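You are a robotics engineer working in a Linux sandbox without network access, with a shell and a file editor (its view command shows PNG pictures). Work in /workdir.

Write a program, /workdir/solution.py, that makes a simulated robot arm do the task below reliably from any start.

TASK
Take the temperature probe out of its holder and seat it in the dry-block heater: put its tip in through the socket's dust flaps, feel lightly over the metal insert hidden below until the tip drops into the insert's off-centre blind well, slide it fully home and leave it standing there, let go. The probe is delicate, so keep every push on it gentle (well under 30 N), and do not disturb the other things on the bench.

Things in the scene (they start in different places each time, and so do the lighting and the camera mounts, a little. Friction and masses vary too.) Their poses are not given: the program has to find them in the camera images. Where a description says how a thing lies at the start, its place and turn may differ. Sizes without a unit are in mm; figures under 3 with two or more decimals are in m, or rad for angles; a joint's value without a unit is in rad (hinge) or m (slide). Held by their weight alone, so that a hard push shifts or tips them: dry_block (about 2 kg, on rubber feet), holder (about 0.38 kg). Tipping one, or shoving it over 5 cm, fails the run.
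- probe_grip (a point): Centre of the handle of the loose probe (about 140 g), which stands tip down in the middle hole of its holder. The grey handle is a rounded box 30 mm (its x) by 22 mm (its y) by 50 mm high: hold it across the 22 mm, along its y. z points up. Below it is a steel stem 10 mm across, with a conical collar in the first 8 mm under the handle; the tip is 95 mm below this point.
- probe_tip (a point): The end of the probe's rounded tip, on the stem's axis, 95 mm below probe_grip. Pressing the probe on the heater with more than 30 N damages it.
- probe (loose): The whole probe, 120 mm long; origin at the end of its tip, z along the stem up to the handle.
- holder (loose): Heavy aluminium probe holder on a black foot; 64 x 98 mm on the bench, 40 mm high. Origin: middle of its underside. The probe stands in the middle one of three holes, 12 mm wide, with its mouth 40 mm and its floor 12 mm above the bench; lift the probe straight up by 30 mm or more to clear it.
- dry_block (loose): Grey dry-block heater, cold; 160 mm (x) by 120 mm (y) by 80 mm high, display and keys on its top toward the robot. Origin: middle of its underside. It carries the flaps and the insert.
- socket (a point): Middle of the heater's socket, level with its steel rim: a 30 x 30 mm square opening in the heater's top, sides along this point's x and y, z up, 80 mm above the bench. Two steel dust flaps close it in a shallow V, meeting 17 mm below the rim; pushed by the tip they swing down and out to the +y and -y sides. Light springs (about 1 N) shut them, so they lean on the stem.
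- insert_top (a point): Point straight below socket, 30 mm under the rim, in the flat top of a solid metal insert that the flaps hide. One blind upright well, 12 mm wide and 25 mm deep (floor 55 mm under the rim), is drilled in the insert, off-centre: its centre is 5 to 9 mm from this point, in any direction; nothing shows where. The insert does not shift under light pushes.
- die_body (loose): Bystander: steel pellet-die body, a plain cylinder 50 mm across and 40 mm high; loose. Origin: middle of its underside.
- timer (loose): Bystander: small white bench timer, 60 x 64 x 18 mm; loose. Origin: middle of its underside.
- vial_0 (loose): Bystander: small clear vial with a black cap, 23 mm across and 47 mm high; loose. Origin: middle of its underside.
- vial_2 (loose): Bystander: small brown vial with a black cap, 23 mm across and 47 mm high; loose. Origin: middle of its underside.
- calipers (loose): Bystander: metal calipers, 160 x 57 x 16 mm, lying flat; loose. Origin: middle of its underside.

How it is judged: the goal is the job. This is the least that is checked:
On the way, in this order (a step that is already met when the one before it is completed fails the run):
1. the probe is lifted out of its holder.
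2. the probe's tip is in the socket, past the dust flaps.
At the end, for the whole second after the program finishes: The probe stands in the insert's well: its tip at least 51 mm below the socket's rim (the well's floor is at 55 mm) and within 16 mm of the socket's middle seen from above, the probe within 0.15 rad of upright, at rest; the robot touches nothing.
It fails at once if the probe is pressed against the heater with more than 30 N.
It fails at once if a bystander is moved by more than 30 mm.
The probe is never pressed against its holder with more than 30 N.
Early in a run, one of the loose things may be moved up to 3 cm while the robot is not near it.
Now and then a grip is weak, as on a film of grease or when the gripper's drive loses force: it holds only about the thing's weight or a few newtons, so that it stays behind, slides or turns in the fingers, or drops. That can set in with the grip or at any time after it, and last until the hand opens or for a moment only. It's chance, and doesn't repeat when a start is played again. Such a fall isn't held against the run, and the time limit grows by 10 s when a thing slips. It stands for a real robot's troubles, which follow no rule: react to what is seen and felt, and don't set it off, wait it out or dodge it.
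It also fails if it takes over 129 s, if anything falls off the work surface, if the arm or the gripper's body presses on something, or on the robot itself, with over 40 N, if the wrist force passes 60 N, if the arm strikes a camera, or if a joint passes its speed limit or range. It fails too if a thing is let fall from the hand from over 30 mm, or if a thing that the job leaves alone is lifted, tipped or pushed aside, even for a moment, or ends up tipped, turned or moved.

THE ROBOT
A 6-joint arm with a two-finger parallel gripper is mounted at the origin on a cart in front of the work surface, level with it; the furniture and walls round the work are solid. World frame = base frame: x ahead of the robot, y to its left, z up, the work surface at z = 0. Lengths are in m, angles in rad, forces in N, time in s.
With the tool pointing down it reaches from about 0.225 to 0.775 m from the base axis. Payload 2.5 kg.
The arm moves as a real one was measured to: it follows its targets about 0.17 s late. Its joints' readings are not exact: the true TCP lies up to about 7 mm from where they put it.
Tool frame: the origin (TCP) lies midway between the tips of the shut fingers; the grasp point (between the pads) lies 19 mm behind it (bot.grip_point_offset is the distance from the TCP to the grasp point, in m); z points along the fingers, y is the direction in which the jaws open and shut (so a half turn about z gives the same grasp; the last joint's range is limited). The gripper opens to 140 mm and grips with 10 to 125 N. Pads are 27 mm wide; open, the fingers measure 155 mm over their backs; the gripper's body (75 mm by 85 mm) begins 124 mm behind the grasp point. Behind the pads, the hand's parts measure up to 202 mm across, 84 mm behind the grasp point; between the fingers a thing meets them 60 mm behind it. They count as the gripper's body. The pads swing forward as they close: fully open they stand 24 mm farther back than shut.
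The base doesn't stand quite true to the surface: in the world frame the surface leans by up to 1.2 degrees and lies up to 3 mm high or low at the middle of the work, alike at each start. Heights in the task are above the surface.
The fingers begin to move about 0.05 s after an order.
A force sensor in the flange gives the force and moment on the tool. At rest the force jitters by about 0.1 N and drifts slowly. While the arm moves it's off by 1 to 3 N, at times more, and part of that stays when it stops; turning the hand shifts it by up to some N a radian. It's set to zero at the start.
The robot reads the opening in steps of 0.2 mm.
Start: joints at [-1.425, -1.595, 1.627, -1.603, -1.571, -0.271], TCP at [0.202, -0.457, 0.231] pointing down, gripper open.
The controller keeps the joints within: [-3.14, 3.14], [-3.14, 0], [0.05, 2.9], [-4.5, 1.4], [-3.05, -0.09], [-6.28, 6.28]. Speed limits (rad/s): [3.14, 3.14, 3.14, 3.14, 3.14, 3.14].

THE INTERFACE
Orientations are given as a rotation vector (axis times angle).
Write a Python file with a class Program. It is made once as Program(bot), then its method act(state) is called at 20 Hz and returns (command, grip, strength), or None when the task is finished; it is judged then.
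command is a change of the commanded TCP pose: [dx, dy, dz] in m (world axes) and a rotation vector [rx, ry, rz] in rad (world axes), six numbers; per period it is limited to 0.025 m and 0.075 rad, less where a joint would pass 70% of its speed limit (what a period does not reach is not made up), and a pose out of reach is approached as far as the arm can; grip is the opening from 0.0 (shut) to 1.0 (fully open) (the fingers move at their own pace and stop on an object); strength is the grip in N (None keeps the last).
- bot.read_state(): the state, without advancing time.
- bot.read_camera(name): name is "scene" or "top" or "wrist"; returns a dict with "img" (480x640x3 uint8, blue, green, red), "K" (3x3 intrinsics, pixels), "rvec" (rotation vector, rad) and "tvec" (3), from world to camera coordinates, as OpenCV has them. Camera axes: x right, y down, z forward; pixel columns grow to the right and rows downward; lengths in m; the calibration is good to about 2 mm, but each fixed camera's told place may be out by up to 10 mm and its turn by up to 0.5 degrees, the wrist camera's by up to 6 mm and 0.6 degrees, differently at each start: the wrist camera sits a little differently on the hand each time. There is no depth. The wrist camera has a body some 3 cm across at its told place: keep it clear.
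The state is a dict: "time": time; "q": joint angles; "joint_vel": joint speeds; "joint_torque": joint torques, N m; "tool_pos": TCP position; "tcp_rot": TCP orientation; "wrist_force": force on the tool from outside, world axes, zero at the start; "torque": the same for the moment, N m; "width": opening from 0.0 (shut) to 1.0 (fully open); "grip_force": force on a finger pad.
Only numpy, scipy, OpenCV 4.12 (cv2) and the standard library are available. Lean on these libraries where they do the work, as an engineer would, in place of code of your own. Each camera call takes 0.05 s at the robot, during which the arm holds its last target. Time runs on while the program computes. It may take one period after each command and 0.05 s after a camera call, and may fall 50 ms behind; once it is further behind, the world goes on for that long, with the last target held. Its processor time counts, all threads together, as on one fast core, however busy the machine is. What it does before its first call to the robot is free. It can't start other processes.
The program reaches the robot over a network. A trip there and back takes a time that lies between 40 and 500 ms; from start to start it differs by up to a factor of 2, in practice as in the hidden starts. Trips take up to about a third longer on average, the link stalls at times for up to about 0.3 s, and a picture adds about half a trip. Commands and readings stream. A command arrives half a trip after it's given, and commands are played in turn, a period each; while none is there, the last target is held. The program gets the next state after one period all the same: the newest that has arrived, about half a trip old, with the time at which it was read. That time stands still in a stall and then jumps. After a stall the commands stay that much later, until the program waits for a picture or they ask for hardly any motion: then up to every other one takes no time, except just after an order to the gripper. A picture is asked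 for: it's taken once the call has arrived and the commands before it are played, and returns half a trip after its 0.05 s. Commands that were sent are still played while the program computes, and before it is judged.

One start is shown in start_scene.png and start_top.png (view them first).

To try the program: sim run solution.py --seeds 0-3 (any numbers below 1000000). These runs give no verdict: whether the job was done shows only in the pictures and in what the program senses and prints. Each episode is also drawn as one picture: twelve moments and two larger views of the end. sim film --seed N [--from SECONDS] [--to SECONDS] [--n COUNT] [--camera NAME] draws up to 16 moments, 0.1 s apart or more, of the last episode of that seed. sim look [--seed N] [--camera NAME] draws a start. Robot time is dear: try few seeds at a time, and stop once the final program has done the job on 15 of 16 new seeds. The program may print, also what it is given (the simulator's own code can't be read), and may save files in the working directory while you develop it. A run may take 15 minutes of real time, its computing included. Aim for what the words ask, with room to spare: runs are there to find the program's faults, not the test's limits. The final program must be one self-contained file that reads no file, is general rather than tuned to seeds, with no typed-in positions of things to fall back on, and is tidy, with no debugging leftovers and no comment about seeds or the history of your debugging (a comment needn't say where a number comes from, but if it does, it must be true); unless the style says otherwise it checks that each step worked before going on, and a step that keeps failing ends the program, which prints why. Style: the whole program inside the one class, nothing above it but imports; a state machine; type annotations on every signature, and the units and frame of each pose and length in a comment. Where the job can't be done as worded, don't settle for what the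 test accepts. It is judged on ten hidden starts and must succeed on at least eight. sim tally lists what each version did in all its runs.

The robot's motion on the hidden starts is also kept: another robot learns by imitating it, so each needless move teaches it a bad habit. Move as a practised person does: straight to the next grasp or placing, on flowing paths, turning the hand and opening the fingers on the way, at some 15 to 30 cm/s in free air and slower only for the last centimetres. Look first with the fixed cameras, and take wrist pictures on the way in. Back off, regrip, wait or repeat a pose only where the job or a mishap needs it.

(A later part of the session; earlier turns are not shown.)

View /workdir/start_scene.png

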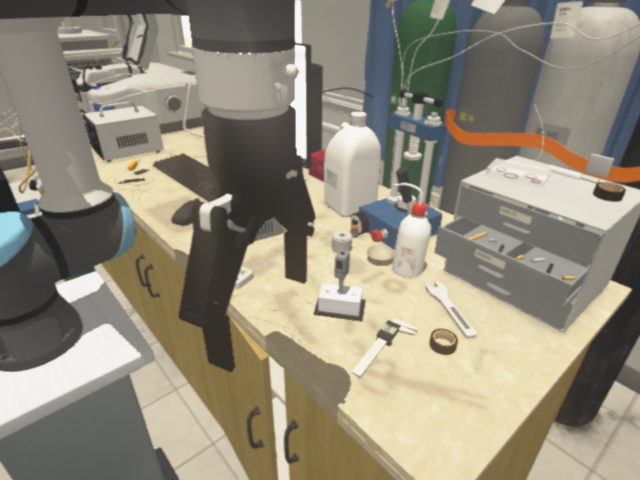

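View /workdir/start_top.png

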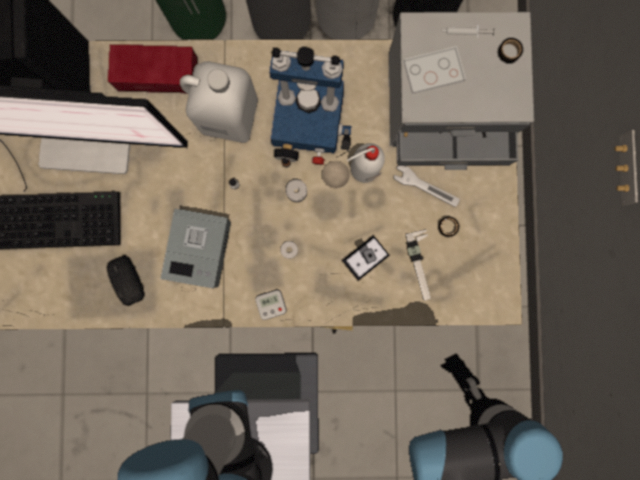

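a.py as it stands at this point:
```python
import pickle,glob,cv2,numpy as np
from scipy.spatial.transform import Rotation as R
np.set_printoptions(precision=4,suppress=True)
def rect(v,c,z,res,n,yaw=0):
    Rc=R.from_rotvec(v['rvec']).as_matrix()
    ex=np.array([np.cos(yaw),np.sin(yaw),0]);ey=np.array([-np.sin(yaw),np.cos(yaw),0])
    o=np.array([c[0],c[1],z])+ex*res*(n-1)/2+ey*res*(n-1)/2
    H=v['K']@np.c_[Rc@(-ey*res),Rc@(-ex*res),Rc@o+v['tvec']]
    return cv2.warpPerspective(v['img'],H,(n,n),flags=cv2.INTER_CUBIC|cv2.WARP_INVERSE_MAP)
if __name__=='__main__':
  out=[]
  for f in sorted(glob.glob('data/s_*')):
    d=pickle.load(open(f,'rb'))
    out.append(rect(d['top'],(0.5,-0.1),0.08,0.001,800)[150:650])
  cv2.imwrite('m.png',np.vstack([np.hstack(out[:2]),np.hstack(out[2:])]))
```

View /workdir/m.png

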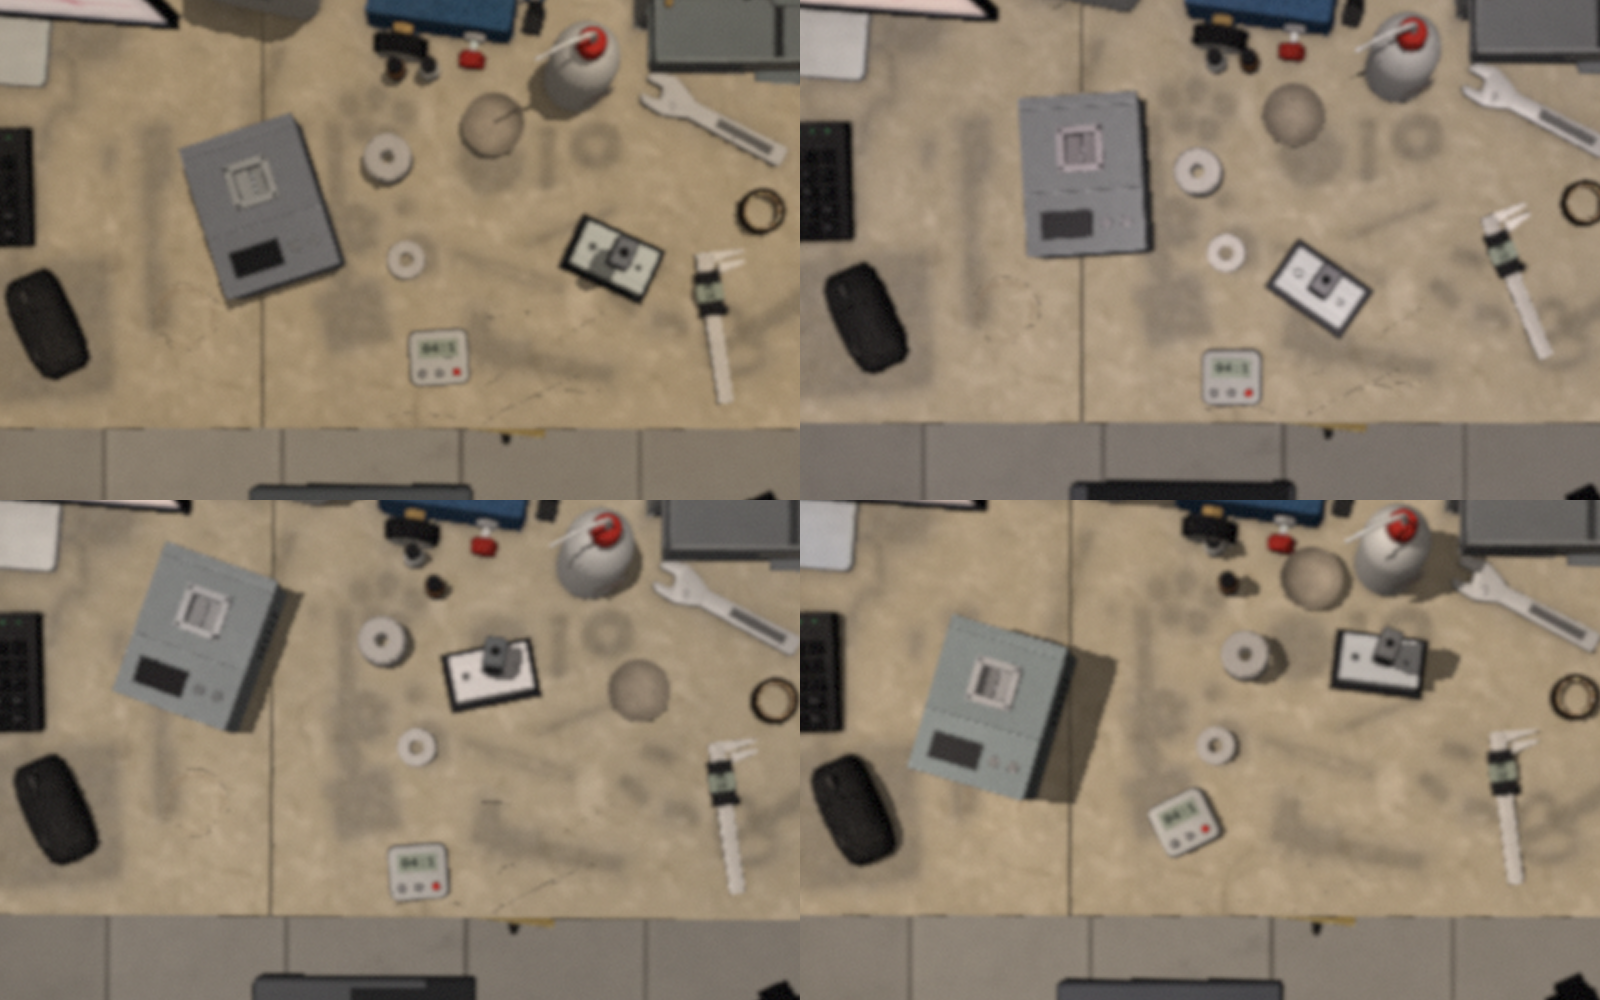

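```bash
cd /workdir; cat > coarse.py <<'E'
import cv2,numpy as np
from scipy.spatial.transform import Rotation as R
from a import rect
RES=0.003
def tmpl(parts,yaw,n,bg):
    S=4;im=np.full((n*S,n*S),bg,np.float32)
    c,s=np.cos(yaw),np.sin(yaw)
    for (x,y,a,b,v) in parts:
        P=np.array([[x+i*a/2,y+j*b/2] for i,j in((1,1),(1,-1),(-1,-1),(-1,1))])@np.array([[c,s],[-s,c]])
        px=(n*S-1)/2-P[:,::-1]/RES*S
        cv2.fillConvexPoly(im,np.round(px).astype(np.int32),v)
    return cv2.resize(im,(n,n),interpolation=cv2.INTER_AREA)
HOLD=[(0,0,.064,.098,.1),(0,0,.05,.084,.8),(0,0,.03,.024,.4)]
HEAT=[(0,0,.16,.12,.5),(-.05,.02,.03,.052,.1),(.025,0,.046,.046,.65),(.025,0,.03,.03,.5)]
def find(v,parts,z,n,yaws,bg):
    N=280;c=(0.48,-0.08)
    g=cv2.cvtColor(rect(v,c,z,RES,N),cv2.COLOR_BGR2GRAY).astype(np.float32)
    best=[]
    for y in yaws:
        m=cv2.matchTemplate(g,tmpl(parts,y,n,bg),cv2.TM_CCOEFF_NORMED)
        _,s,_,l=cv2.minMaxLoc(m)
        best.append((s,c[0]+RES*((N-n)/2-l[1]),c[1]+RES*((N-n)/2-l[0]),y))
    return np.array(max(best))
def both(v):
    return find(v,HOLD,.025,41,np.radians(np.arange(-90,90,5)),.62),find(v,HEAT,.08,65,np.radians(np.arange(-60,61,4)),.62)
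if __name__=='__main__':
    import glob,pickle
    np.set_printoptions(precision=3,suppress=True)
    for f in sorted(glob.glob('data/s_*')):
        print(*both(pickle.load(open(f,'rb'))['top']))
E
python3 coarse.py
cat > mk.py <<'E'
import re,sys
a=open('a.py').read().split("if __name__")[0]
c=open('coarse.py').read().split("if __name__")[0].replace("from a import rect","")
open('dev.py','w').write(a+c+open(sys.argv[1]).read())
E
cat > d1.py <<'E'
import time as _t, hashlib
class Program:
    def __init__(s,bot):
        s.bot=bot; s.g=None; s.log=[]; s.pics=[]
    def act(s,st):
        s.st=st
        if s.g is None:
            s.p=np.array(st['tool_pos']); x=R.from_rotvec(st['tcp_rot']).as_matrix()[:,0]; s.yaw=np.arctan2(x[1],x[0]); s.grip=1.;s.g=s.run()
        c=next(s.g,None)
        s.log.append((st,s.p.copy(),s.yaw))
        if c is None:
            pickle.dump((s.pics,s.log),open(f'/workdir/data/w_{s.id}.pkl','wb'));print(s.id)
        return c
    def go(s,p,yaw,T):
        p0,y0=s.p.copy(),s.yaw;n=int(T*20)
        for i in range(1,n+1):
            u=i/n;u=u*u*(3-2*u);q=p0+(np.array(p)-p0)*u;y=y0+(yaw-y0)*u
            d=np.r_[q-s.p,0,0,y-s.yaw];s.p=q;s.yaw=y
            yield d,s.grip,30.
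    def pic(s,c='wrist'):
        v=s.bot.read_camera(c);v['st']=s.bot.read_state();v['cmd']=(s.p.copy(),s.yaw);v['name']=c;s.pics.append(v);return v
    def run(s):
        v=s.pic('top');s.id=hashlib.md5(v['img'].tobytes()).hexdigest()[:6]
        h,b=both(v);print(h,b)
        s.grip=.45
        yield from s.go([h[1],h[2],.20],h[3],2);s.pic();s.pic('scene')
        yield from s.go([h[1],h[2],.155],h[3],.7);s.pic();s.pic()
        k=b[1:3]+.025*np.array([np.cos(b[3]),np.sin(b[3])])
        s.grip=22/140
        yield from s.go([*k,.19],b[3],2);s.pic();s.pic('scene');s.pic('top')
E
python3 mk.py d1.py; sim run dev.py --seeds 0-2
```

```text
[ 0.686  0.493 -0.319 -0.436] [0.772 0.544 0.036 0.279]
[ 0.81   0.463 -0.22  -0.611] [0.67  0.575 0.011 0.   ]
[ 0.656  0.584 -0.193  0.175] [ 0.535  0.601  0.09  -0.628]
[ 0.56   0.596 -0.286 -0.087] [0.527 0.625 0.018 0.349]
seed 0: ran (12.53 s, 0.09 s of it while the program computed)
  peaks (forces smoothed over 0.04 s; joint_speed as a share of its limit): {'wrist_N': 1.58, 'joint_speed': 0.29}
  printed:
    [ 0.6558  0.5835 -0.1925  0.1745] [ 0.5347  0.6015  0.0895 -0.6283]
    e26b12
seed 1: ran (11.37 s, 0.09 s of it while the program computed)
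  peaks (forces smoothed over 0.04 s; joint_speed as a share of its limit): {'wrist_N': 0.85, 'joint_speed': 0.16}
  printed:
    [ 0.6864  0.4935 -0.3185 -0.4363] [0.772  0.5445 0.0355 0.2793]
    0cf3cd
seed 2: ran (10.81 s, 0.09 s of it while the program computed)
  peaks (forces smoothed over 0.04 s; joint_speed as a share of its limit): {'wrist_N': 0.75, 'joint_speed': 0.19}
  printed:
    [ 0.5601  0.5955 -0.2855 -0.0873] [0.5267 0.6255 0.0175 0.3491]
    eaed40
seed 0 drawn, picture: /workdir/pics/film_7_0.png
seed 1 drawn, picture: /workdir/pics/film_7_1.png
seed 2 drawn, picture: /workdir/pics/film_7_2.png
3 run
```

```bash
cd /workdir; cat > v.py <<'E'
import pickle,sys,cv2,numpy as np
rows=[]
for i in ('e26b12','0cf3cd','eaed40'):
    p,l=pickle.load(open(f'data/w_{i}.pkl','rb'))
    rows.append(np.hstack([p[k]['img'] for k in (1,3,5)]))
cv2.imwrite('m.png',np.vstack(rows))
E
python3 v.py
```

View /workdir/m.png

View /workdir/pics/film_7_0.png

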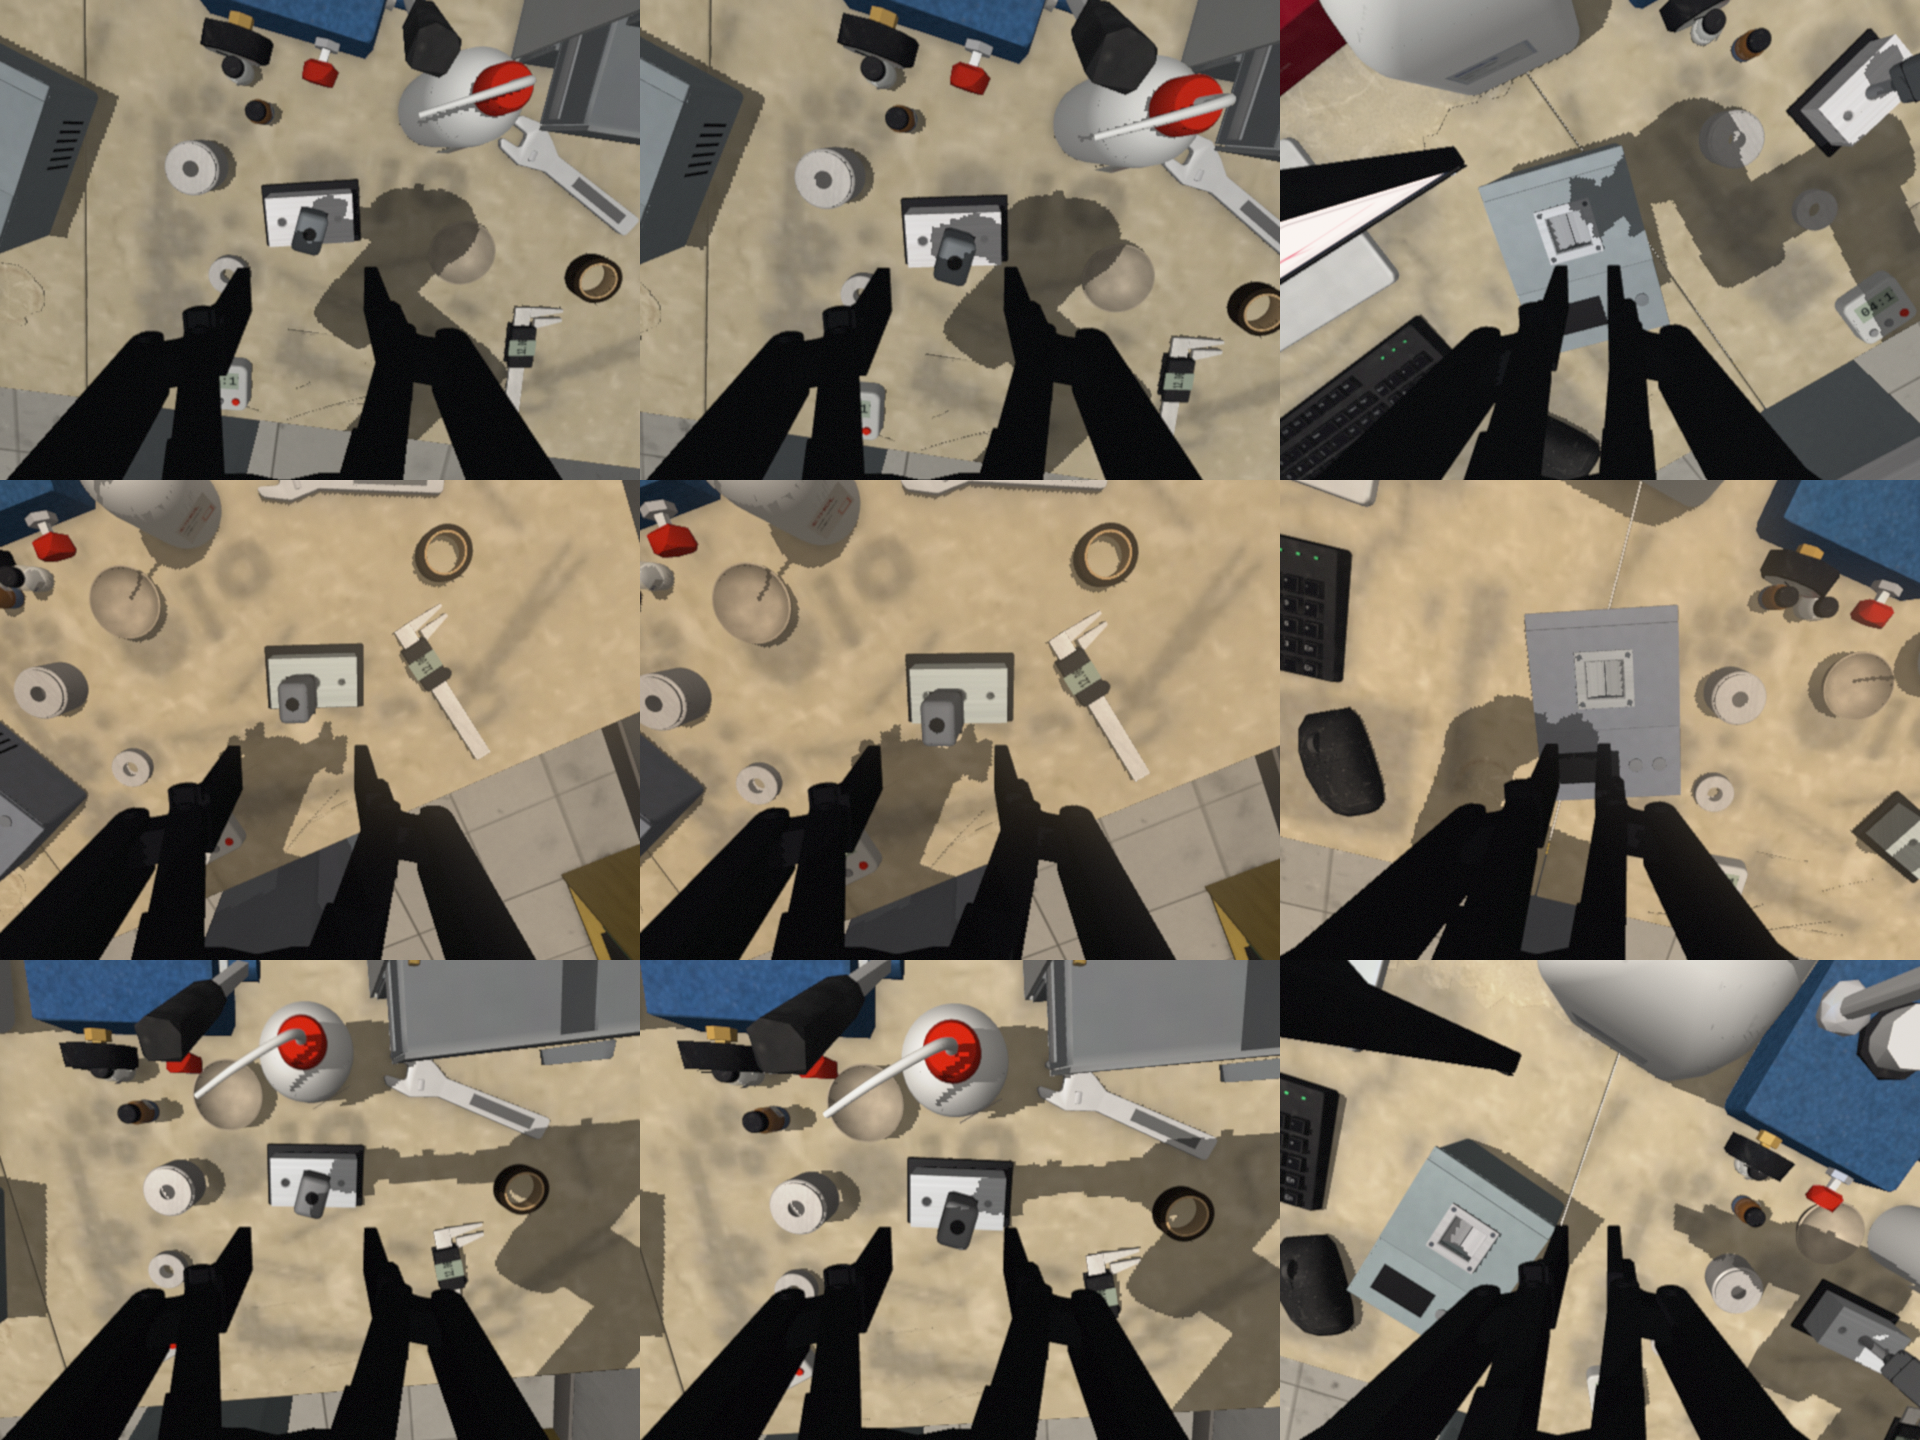

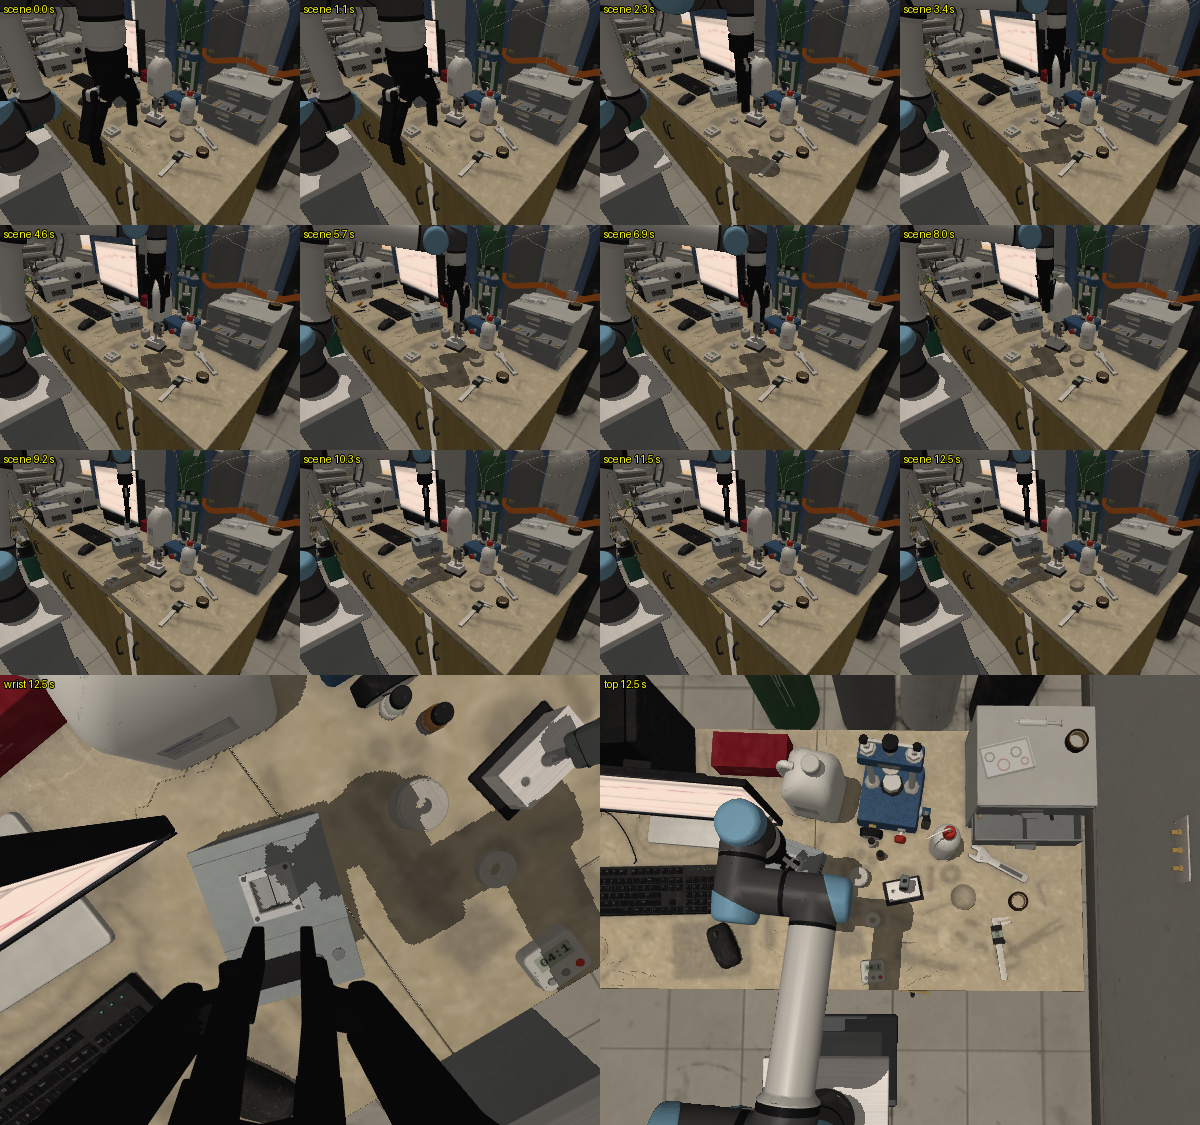

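```bash
cd /workdir; cat > v.py <<'E'
import pickle,sys,cv2,numpy as np
from a import rect
from scipy.spatial.transform import Rotation as R
np.set_printoptions(precision=4,suppress=True)
rows=[];P={}
def ray(v,uv):
    Rc=R.from_rotvec(v['rvec']).as_matrix();return -Rc.T@v['tvec'],Rc.T@np.linalg.inv(v['K'])@np.r_[uv,1]
def tri(*a):
    A=np.zeros((3,3));b=np.zeros(3)
    for v,uv in a:
        c,d=ray(v,uv);d/=np.linalg.norm(d);M=np.eye(3)-np.outer(d,d);A+=M;b+=M@c
    return np.linalg.solve(A,b)
for i,c in (('e26b12',(290,230)),('0cf3cd',(325,200)),('eaed40',(185,277))):
    p,l=pickle.load(open(f'data/w_{i}.pkl','rb'));P[i]=p
    for v in p:
        if v['name']=='wrist':
            Rc=R.from_rotvec(v['rvec']).as_matrix();print(v['cmd'],v['st']['tool_pos'],-Rc.T@v['tvec'],v['st']['width']*140)
    z=lambda im:cv2.resize(im,None,fx=4,fy=4,interpolation=cv2.INTER_CUBIC)
    rows.append(np.hstack([z(p[4]['img'][180:300,230:400]),z(p[5]['img'][c[1]-60:c[1]+60,c[0]-70:c[0]+70]),z(p[2]['img'][210:330,280:410])]))
cv2.imwrite('m.png',np.vstack(rows))
print('lever',tri((P['e26b12'][1],(435,50)),(P['e26b12'][3],(478,58)),(P['eaed40'][1],(162,75)),(P['eaed40'][3],(140,82))))
print('spout',tri((P['e26b12'][1],(420,118)),(P['e26b12'][3],(456,136))),tri((P['eaed40'][1],(196,135)),(P['eaed40'][3],(186,154))))
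print('monitor',tri((P['e26b12'][5],(184,165)),(P['eaed40'][5],(235,115))))
E
python3 v.py
```

View /workdir/m.png

```text
(array([ 0.5835, -0.1925,  0.2   ]), np.float64(0.17453292519943298)) [ 0.5832 -0.1927  0.2   ] [ 0.6584 -0.1981  0.4247] 62.92799999999999
(array([ 0.5835, -0.1925,  0.155 ]), np.float64(0.17453292519943295)) [ 0.5835 -0.1925  0.1553] [ 0.6663 -0.1901  0.3857] 62.92799999999999
(array([ 0.5835, -0.1925,  0.155 ]), np.float64(0.17453292519943295)) [ 0.5835 -0.1925  0.155 ] [ 0.6663 -0.1901  0.379 ] 62.92799999999999
(array([0.6217, 0.0748, 0.19  ]), np.float64(-0.6283185307179586)) [0.6217 0.0746 0.19  ] [0.6812 0.0121 0.4133] 22.059
(array([ 0.4935, -0.3185,  0.2   ]), np.float64(-0.43633231299858233)) [ 0.4931 -0.3187  0.2   ] [ 0.5553 -0.3683  0.4248] 62.92799999999999
(array([ 0.4935, -0.3185,  0.155 ]), np.float64(-0.4363323129985824)) [ 0.4935 -0.3185  0.1555] [ 0.5627 -0.364   0.3856] 62.92799999999999
(array([ 0.4935, -0.3185,  0.155 ]), np.float64(-0.4363323129985824)) [ 0.4935 -0.3185  0.155 ] [ 0.5627 -0.364   0.379 ] 62.92799999999999
(array([0.5685, 0.0424, 0.19  ]), np.float64(0.2792526803190927)) [0.5684 0.0419 0.19  ] [0.6491 0.0439 0.4133] 22.059
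(array([ 0.5955, -0.2855,  0.2   ]), np.float64(-0.08726646259971638)) [ 0.5948 -0.2858  0.2   ] [ 0.6667 -0.3106  0.4247] 62.92799999999999
(array([ 0.5955, -0.2855,  0.155 ]), np.float64(-0.08726646259971647)) [ 0.5955 -0.2855  0.1555] [ 0.6761 -0.3046  0.3857] 62.92799999999999
(array([ 0.5955, -0.2855,  0.155 ]), np.float64(-0.08726646259971647)) [ 0.5955 -0.2855  0.155 ] [ 0.6761 -0.3046  0.3791] 62.92799999999999
(array([0.649 , 0.0261, 0.19  ]), np.float64(0.3490658503988659)) [0.6489 0.0254 0.1899] [0.7291 0.035  0.4133] 22.059
lever [ 0.6993 -0.2397  0.2272]
spout [ 0.6727 -0.2454  0.2016] [ 0.6718 -0.2447  0.208 ]
monitor [0.7172 0.0938 0.1507]
```

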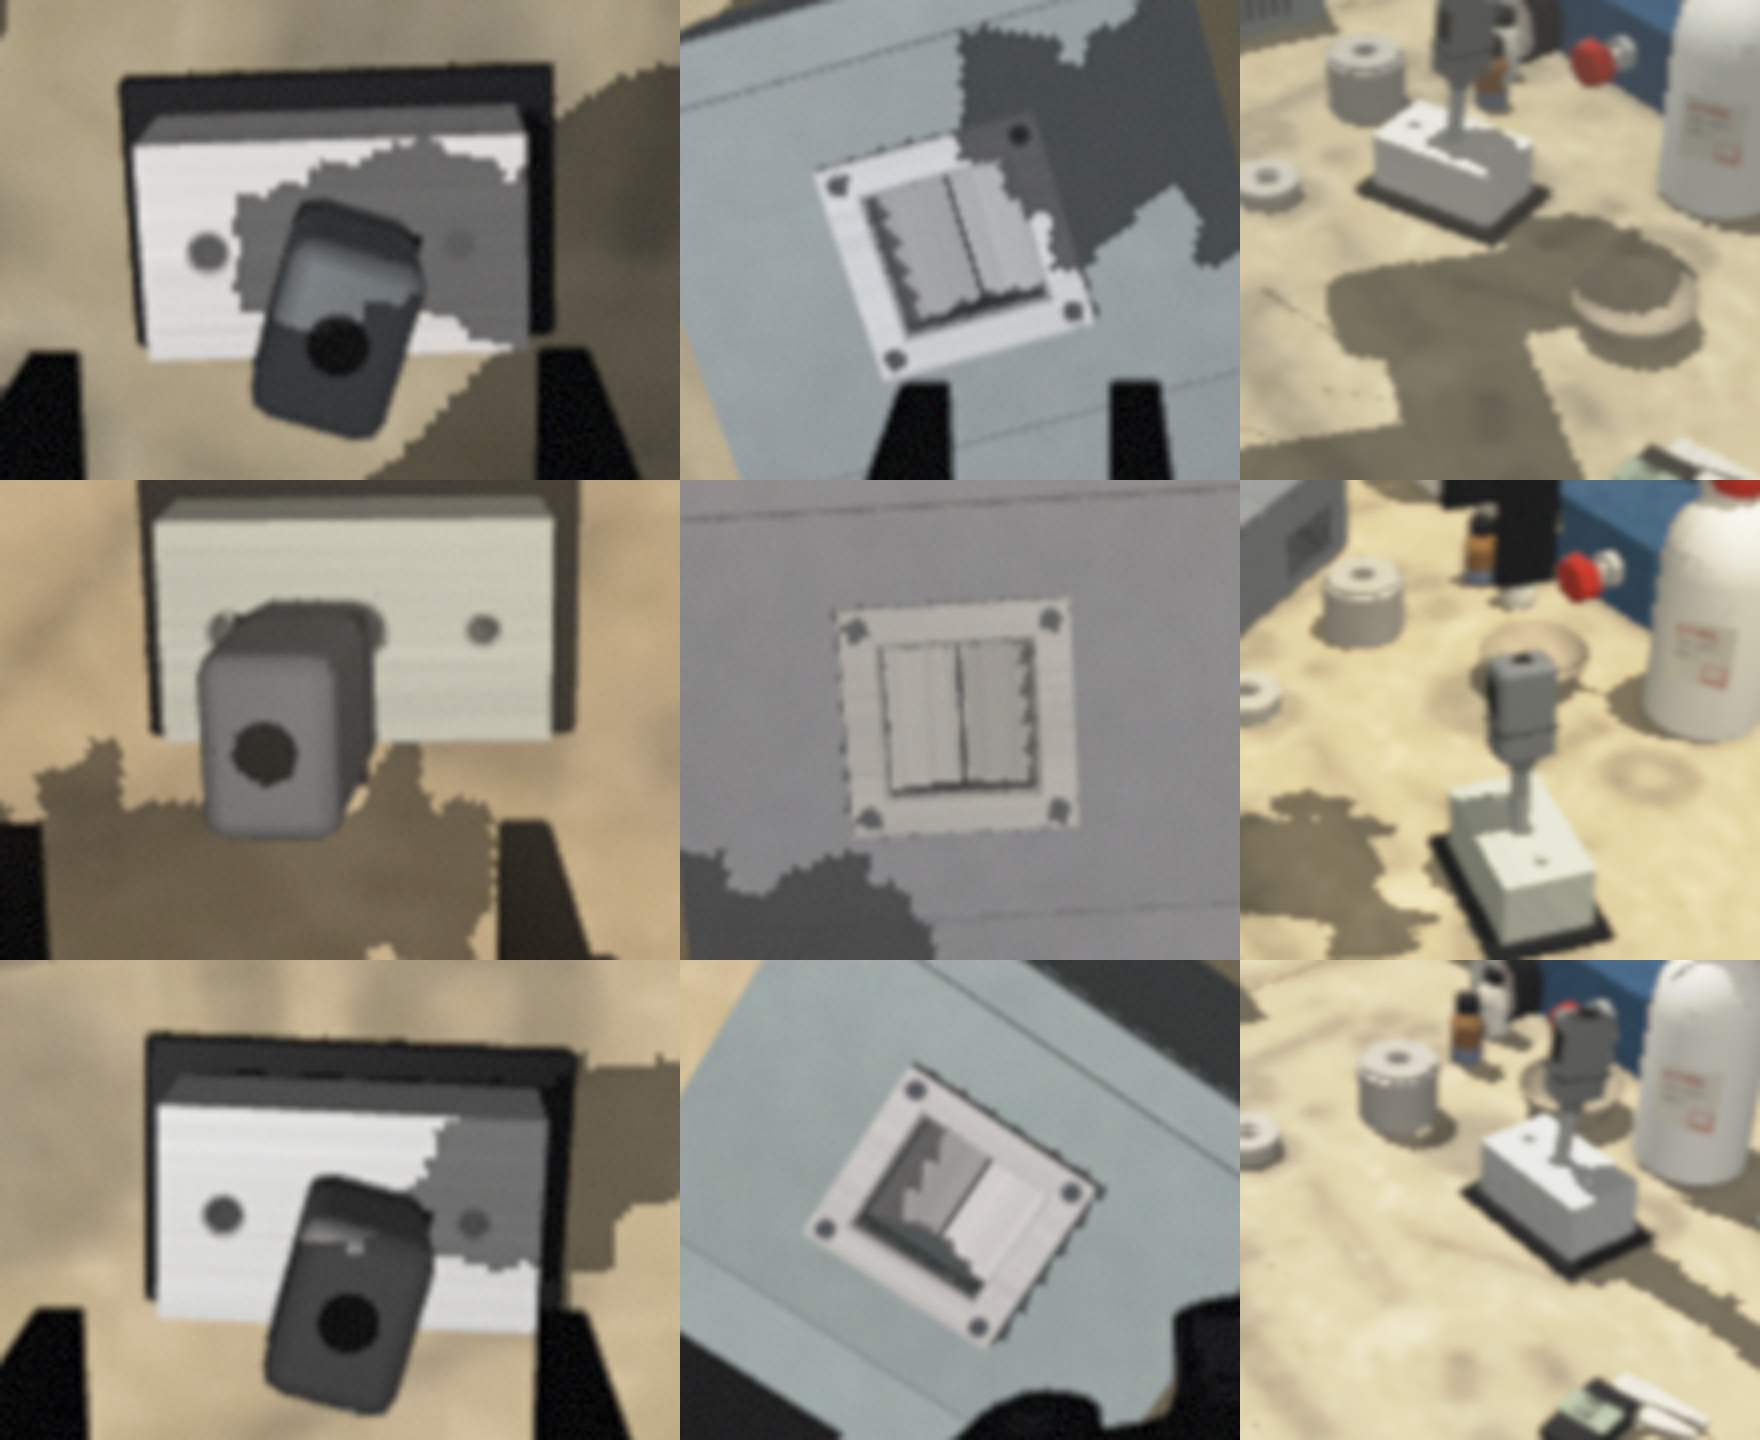

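```bash
cd /workdir; cat > per.py <<'E'
import cv2,numpy as np
from scipy.optimize import least_squares
from scipy.spatial.transform import Rotation
class Per:
    @staticmethod
    def outline(x,y,z,sx,sy,light,tint,inset=0.002,step=0.003):
        rows=[]
        for nx,ny in((1,0),(-1,0),(0,1),(0,-1)):
            half=(sy if nx else sx)/2-inset
            for s in np.linspace(-half,half,int(2*half/step)+1):
                rows.append([x+nx*sx/2+s*abs(ny),y+ny*sy/2+s*abs(nx),z,nx,ny,0,light,tint])
        return np.array(rows)
    @staticmethod
    def ring(x,y,z,r,light,n=20):
        a=np.linspace(0,2*np.pi,n,endpoint=False)
        return np.array([[x+r*np.cos(b),y+r*np.sin(b),z,np.cos(b),np.sin(b),0,light,0] for b in a])
    @staticmethod
    def view(v):
        R=Rotation.from_rotvec(v['rvec']).as_matrix()
        return dict(img=v['img'],K=np.array(v['K']),R=R,eye=-R.T@v['tvec'])
    @staticmethod
    def project(v,P):
        q=(P-v['eye'])@(v['K']@v['R']).T
        return q[...,:2]/q[...,2:]
    @staticmethod
    def turn(yaw): return Rotation.from_rotvec([0,0,yaw]).as_matrix()
    def match(s,v,model,centre,reach,yaws,res,lift=0.):
        centre=np.asarray(centre,float)
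        slope=lambda P:(P-v['eye'])
        r=int(np.hypot(*model[:,:2].T).max()/res*1.1)+4
        half=np.round(np.asarray(reach)*np.ones(2)/res).astype(int)+r
        z=centre[2]+lift
        corner=np.r_[centre[:2]-half*res,z]
        H=v['K']@v['R']@np.c_[[res,0,0],[0,res,0],corner-v['eye']]
        flat=cv2.warpPerspective(v['img'],H,tuple(2*half+1),flags=cv2.INTER_LINEAR|cv2.WARP_INVERSE_MAP,borderMode=cv2.BORDER_REPLICATE)
        log=np.log(cv2.GaussianBlur(flat.astype(np.float32),(0,0),.8)+12)
        ch=[]
        for plane,soft in((log.mean(2),.05),(log[...,2]-log[...,0],.025)):
            gx,gy=cv2.Sobel(plane,-1,1,0,scale=1/8),cv2.Sobel(plane,-1,0,1,scale=1/8)
            m=np.sqrt(gx*gx+gy*gy+soft*soft);ch+=[gx/m,gy/m]
        field=cv2.merge(ch);best=(-1,None)
        for yaw in yaws:
            T=s.turn(yaw);P=model[:,:3]@T.T+centre;N=(model[:,3:6]@T.T)[:,:2]
            P=v['eye']+(P-v['eye'])*((z-v['eye'][2])/(P[:,2:]-v['eye'][2]))
            ij=np.clip(np.round((P[:,:2]-centre[:2])/res).astype(int)+r,0,2*r)
            t=np.zeros((2*r+1,2*r+1,4),np.float32)
            np.add.at(t,(ij[:,1],ij[:,0]),-np.c_[N*model[:,6:7],N*model[:,7:8]])
            _,sc,_,at=cv2.minMaxLoc(cv2.matchTemplate(field,t,cv2.TM_CCORR))
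            sc/=np.abs(model[:,6:]).sum()
            if sc>best[0]: best=(sc,np.r_[corner[:2]+(np.array(at)+r)*res,centre[2],yaw])
        return best
    def refine(s,v,model,pose,free,windows=(4,2.5,1.5),extra=None):
        img=v['img'].astype(np.float32);pose=pose.copy()
        place=lambda p,m:s.project(v,m@s.turn(p[3]).T+p[:3])
        for w in windows:
            uv=place(pose,model[:,:3]);t=place(pose,model[:,:3]+1e-3*np.cross([0,0,1],model[:,3:6]))-uv
            n=t[:,::-1]*[1,-1]/np.linalg.norm(t,axis=1,keepdims=True)
            n*=np.sign(np.sum(n*(place(pose,model[:,:3]+1e-3*model[:,3:6])-uv),1))[:,None]
            off=np.arange(-w-.75,w+.76,.125)
            at=(uv[:,None]+off[:,None]*n[:,None]).astype(np.float32)
            prof=cv2.remap(img,at,None,cv2.INTER_CUBIC,borderMode=cv2.BORDER_REPLICATE)
            d=prof[:,:-12]-prof[:,12:]
            g=np.maximum(d.mean(2)*model[:,6:7],0)+np.maximum((d[...,2]-d[...,0])*model[:,7:8],0)
            k=g.argmax(1);ok=(k>0)&(k<g.shape[1]-1)&(g.max(1)>5)
            if ok.sum()<8: return pose,0.
            tgt=uv+off[k+6,None]*n
            def res(x):
                p=pose.copy();p[free]=x
                return np.sum((place(p,model[:,:3])-tgt)*n,1)[ok]
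            f=least_squares(res,pose[free],loss='cauchy',f_scale=.5,x_scale='jac',max_nfev=15)
            pose[free]=f.x
        s.dbg=(tgt,ok,f.fun)
        return pose,np.sum(np.abs(f.fun)<.7)/len(model)
p=Per()
O=p.outline
HOLD=np.vstack([O(0,0,.004,.064,.098,-1,-.5),O(0,0,.04,.050,.084,1,0)])
HEAT=np.vstack([O(-.025,0,0,.16,.12,0,-1),O(-.075,.02,0,.03,.052,-1,0),O(0,0,0,.046,.046,1,0)])
DOT=p.ring(0,0,0,.005,-1)
HANDLE=np.vstack([DOT,O(0,0,-.002,.03,.022,-.5,0,.004,.0015)])
def show(v,items,c,sz=80,k=4):
    c=np.round(p.project(v,np.array(c[:3]))).astype(int)
    M=np.array([[k,0,-k*(c[0]-sz)],[0,k,-k*(c[1]-sz)]],float)
    im=cv2.warpAffine(v['img'],M,(2*sz*k,2*sz*k),flags=cv2.INTER_CUBIC)
    for m,pose in items:
        for u in p.project(v,m[:,:3]@p.turn(pose[3]).T+pose[:3])@M[:,:2].T+M[:,2]: cv2.circle(im,tuple(np.round(u).astype(int)),1,(0,0,255),-1)
    return im
E
cat > t.py <<'E'
from per import *
import pickle,time
np.set_printoptions(precision=4,suppress=True)
rows=[]
for i in ('e26b12','0cf3cd','eaed40'):
    P,l=pickle.load(open(f'data/w_{i}.pkl','rb'));V=[p.view(v) for v in P]
    t=time.process_time()
    sh,h=p.match(V[0],HOLD,(.5,-.08,0),(.2,.42),np.radians(np.arange(-90,90,6)),.003,.025)
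    sb,b=p.match(V[0],HEAT,(.5,-.08,.08),(.2,.42),np.radians(np.arange(-90,90,5)),.004)
    print(i,sh,h,sb,b,time.process_time()-t)
    row=[]
    for k in (1,3,4):
        s,h2=p.match(V[k],HOLD,h[:3],.045,h[3]+np.radians(np.arange(-15,16,3)),.0015,.04)
        h3,q=p.refine(V[k],HOLD,h2,[0,1,2,3])
        s2,d=p.match(V[k],HANDLE,h3[:3]+[0,0,.132],.013,h3[3]+np.radians(np.arange(-90,90,4)),.0006)
        d2,q2=p.refine(V[k],DOT,d,[0,1],(2,1.5))
        print(' ',s,h3,q,'|',s2,d2,q2)
        if k!=3: row.append(show(V[k],[(HOLD,h3),(HANDLE,d2)],h3+[0,0,.06,0]))
    s,b2=p.match(V[5],HEAT,b[:3],.045,b[3]+np.radians(np.arange(-15,16,3)),.0015)
    b3,q=p.refine(V[5],HEAT,b2,[0,1,2,3]);print(' ',s,b3,q)
    row.append(show(V[5],[(HEAT,b3)],b3-[.02,0,0,0],107,3)[:640,:640]);rows.append(np.hstack(row))
cv2.imwrite('m.png',np.vstack(rows))
E
python3 t.py
```

View /workdir/m.png

```text
e26b12 0.7837581712372449 [ 0.584  -0.191   0.      0.2094] 0.7113375729077482 [ 0.64    0.096   0.08   -0.2618] 0.4785419940000001
  0.6561685990314094 [ 0.5755 -0.1949  0.0054  0.206 ] 0.453125 | 0.7420828077528212 [ 0.5857 -0.1963  0.1374 -0.1081] 0.8
  0.6561199577487244 [ 0.5743 -0.194  -0.0043  0.2029] 0.46875 | 0.6994279649522569 [ 0.5826 -0.1968  0.1277 -0.1112] 1.0
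  0.6472196617904975 [ 0.5745 -0.1942 -0.0034  0.2034] 0.4947916666666667 | 0.7047433641221789 [ 0.5828 -0.1968  0.1286 -0.0409] 1.0
  0.6480448474622753 [ 0.6344  0.0828  0.0814 -0.3312] 0.4931506849315068
0cf3cd 0.8330577616788903 [ 0.494  -0.32    0.     -0.4189] 0.8599287059209119 [0.568  0.048  0.08   0.3491] 0.45200200199999996
  0.6279517971739477 [ 0.5028 -0.3297  0.0066 -0.4263] 0.4583333333333333 | 0.5078763326009115 [ 0.5083 -0.3184  0.1386  0.586 ] 1.0
  0.6371078179807079 [ 0.5028 -0.3296  0.0056 -0.4233] 0.4114583333333333 | 0.46946580674913196 [ 0.508  -0.3181  0.1376  0.7287] 0.95
  0.6344583939532844 [ 0.5029 -0.3297  0.0055 -0.4291] 0.4010416666666667 | 0.42853448655870224 [ 0.508  -0.318   0.1375  0.653 ] 0.9
  0.702298151303644 [0.597  0.0314 0.0803 0.3216] 0.6883561643835616
eaed40 0.7513080207669005 [ 0.596  -0.284   0.     -0.1047] 0.707724636548186 [ 0.568   0.108   0.08   -0.1745] 0.43849590699999963
  0.6861100177375637 [ 0.5846 -0.2897  0.0007 -0.1219] 0.4895833333333333 | 0.7360369364420573 [ 0.5927 -0.2913  0.1327 -0.3663] 0.95
  0.6582247987085459 [ 0.5831 -0.2881 -0.0061 -0.1269] 0.5260416666666666 | 0.772318098280165 [ 0.5899 -0.2909  0.1259 -0.3014] 1.0
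  0.644202843490912 [ 0.5843 -0.2896  0.001  -0.1254] 0.5104166666666666 | 0.7692381964789496 [ 0.5921 -0.2912  0.133  -0.3698] 1.0
  0.49411899096345246 [ 0.5736  0.11    0.0758 -0.2821] 0.4417808219178082
```

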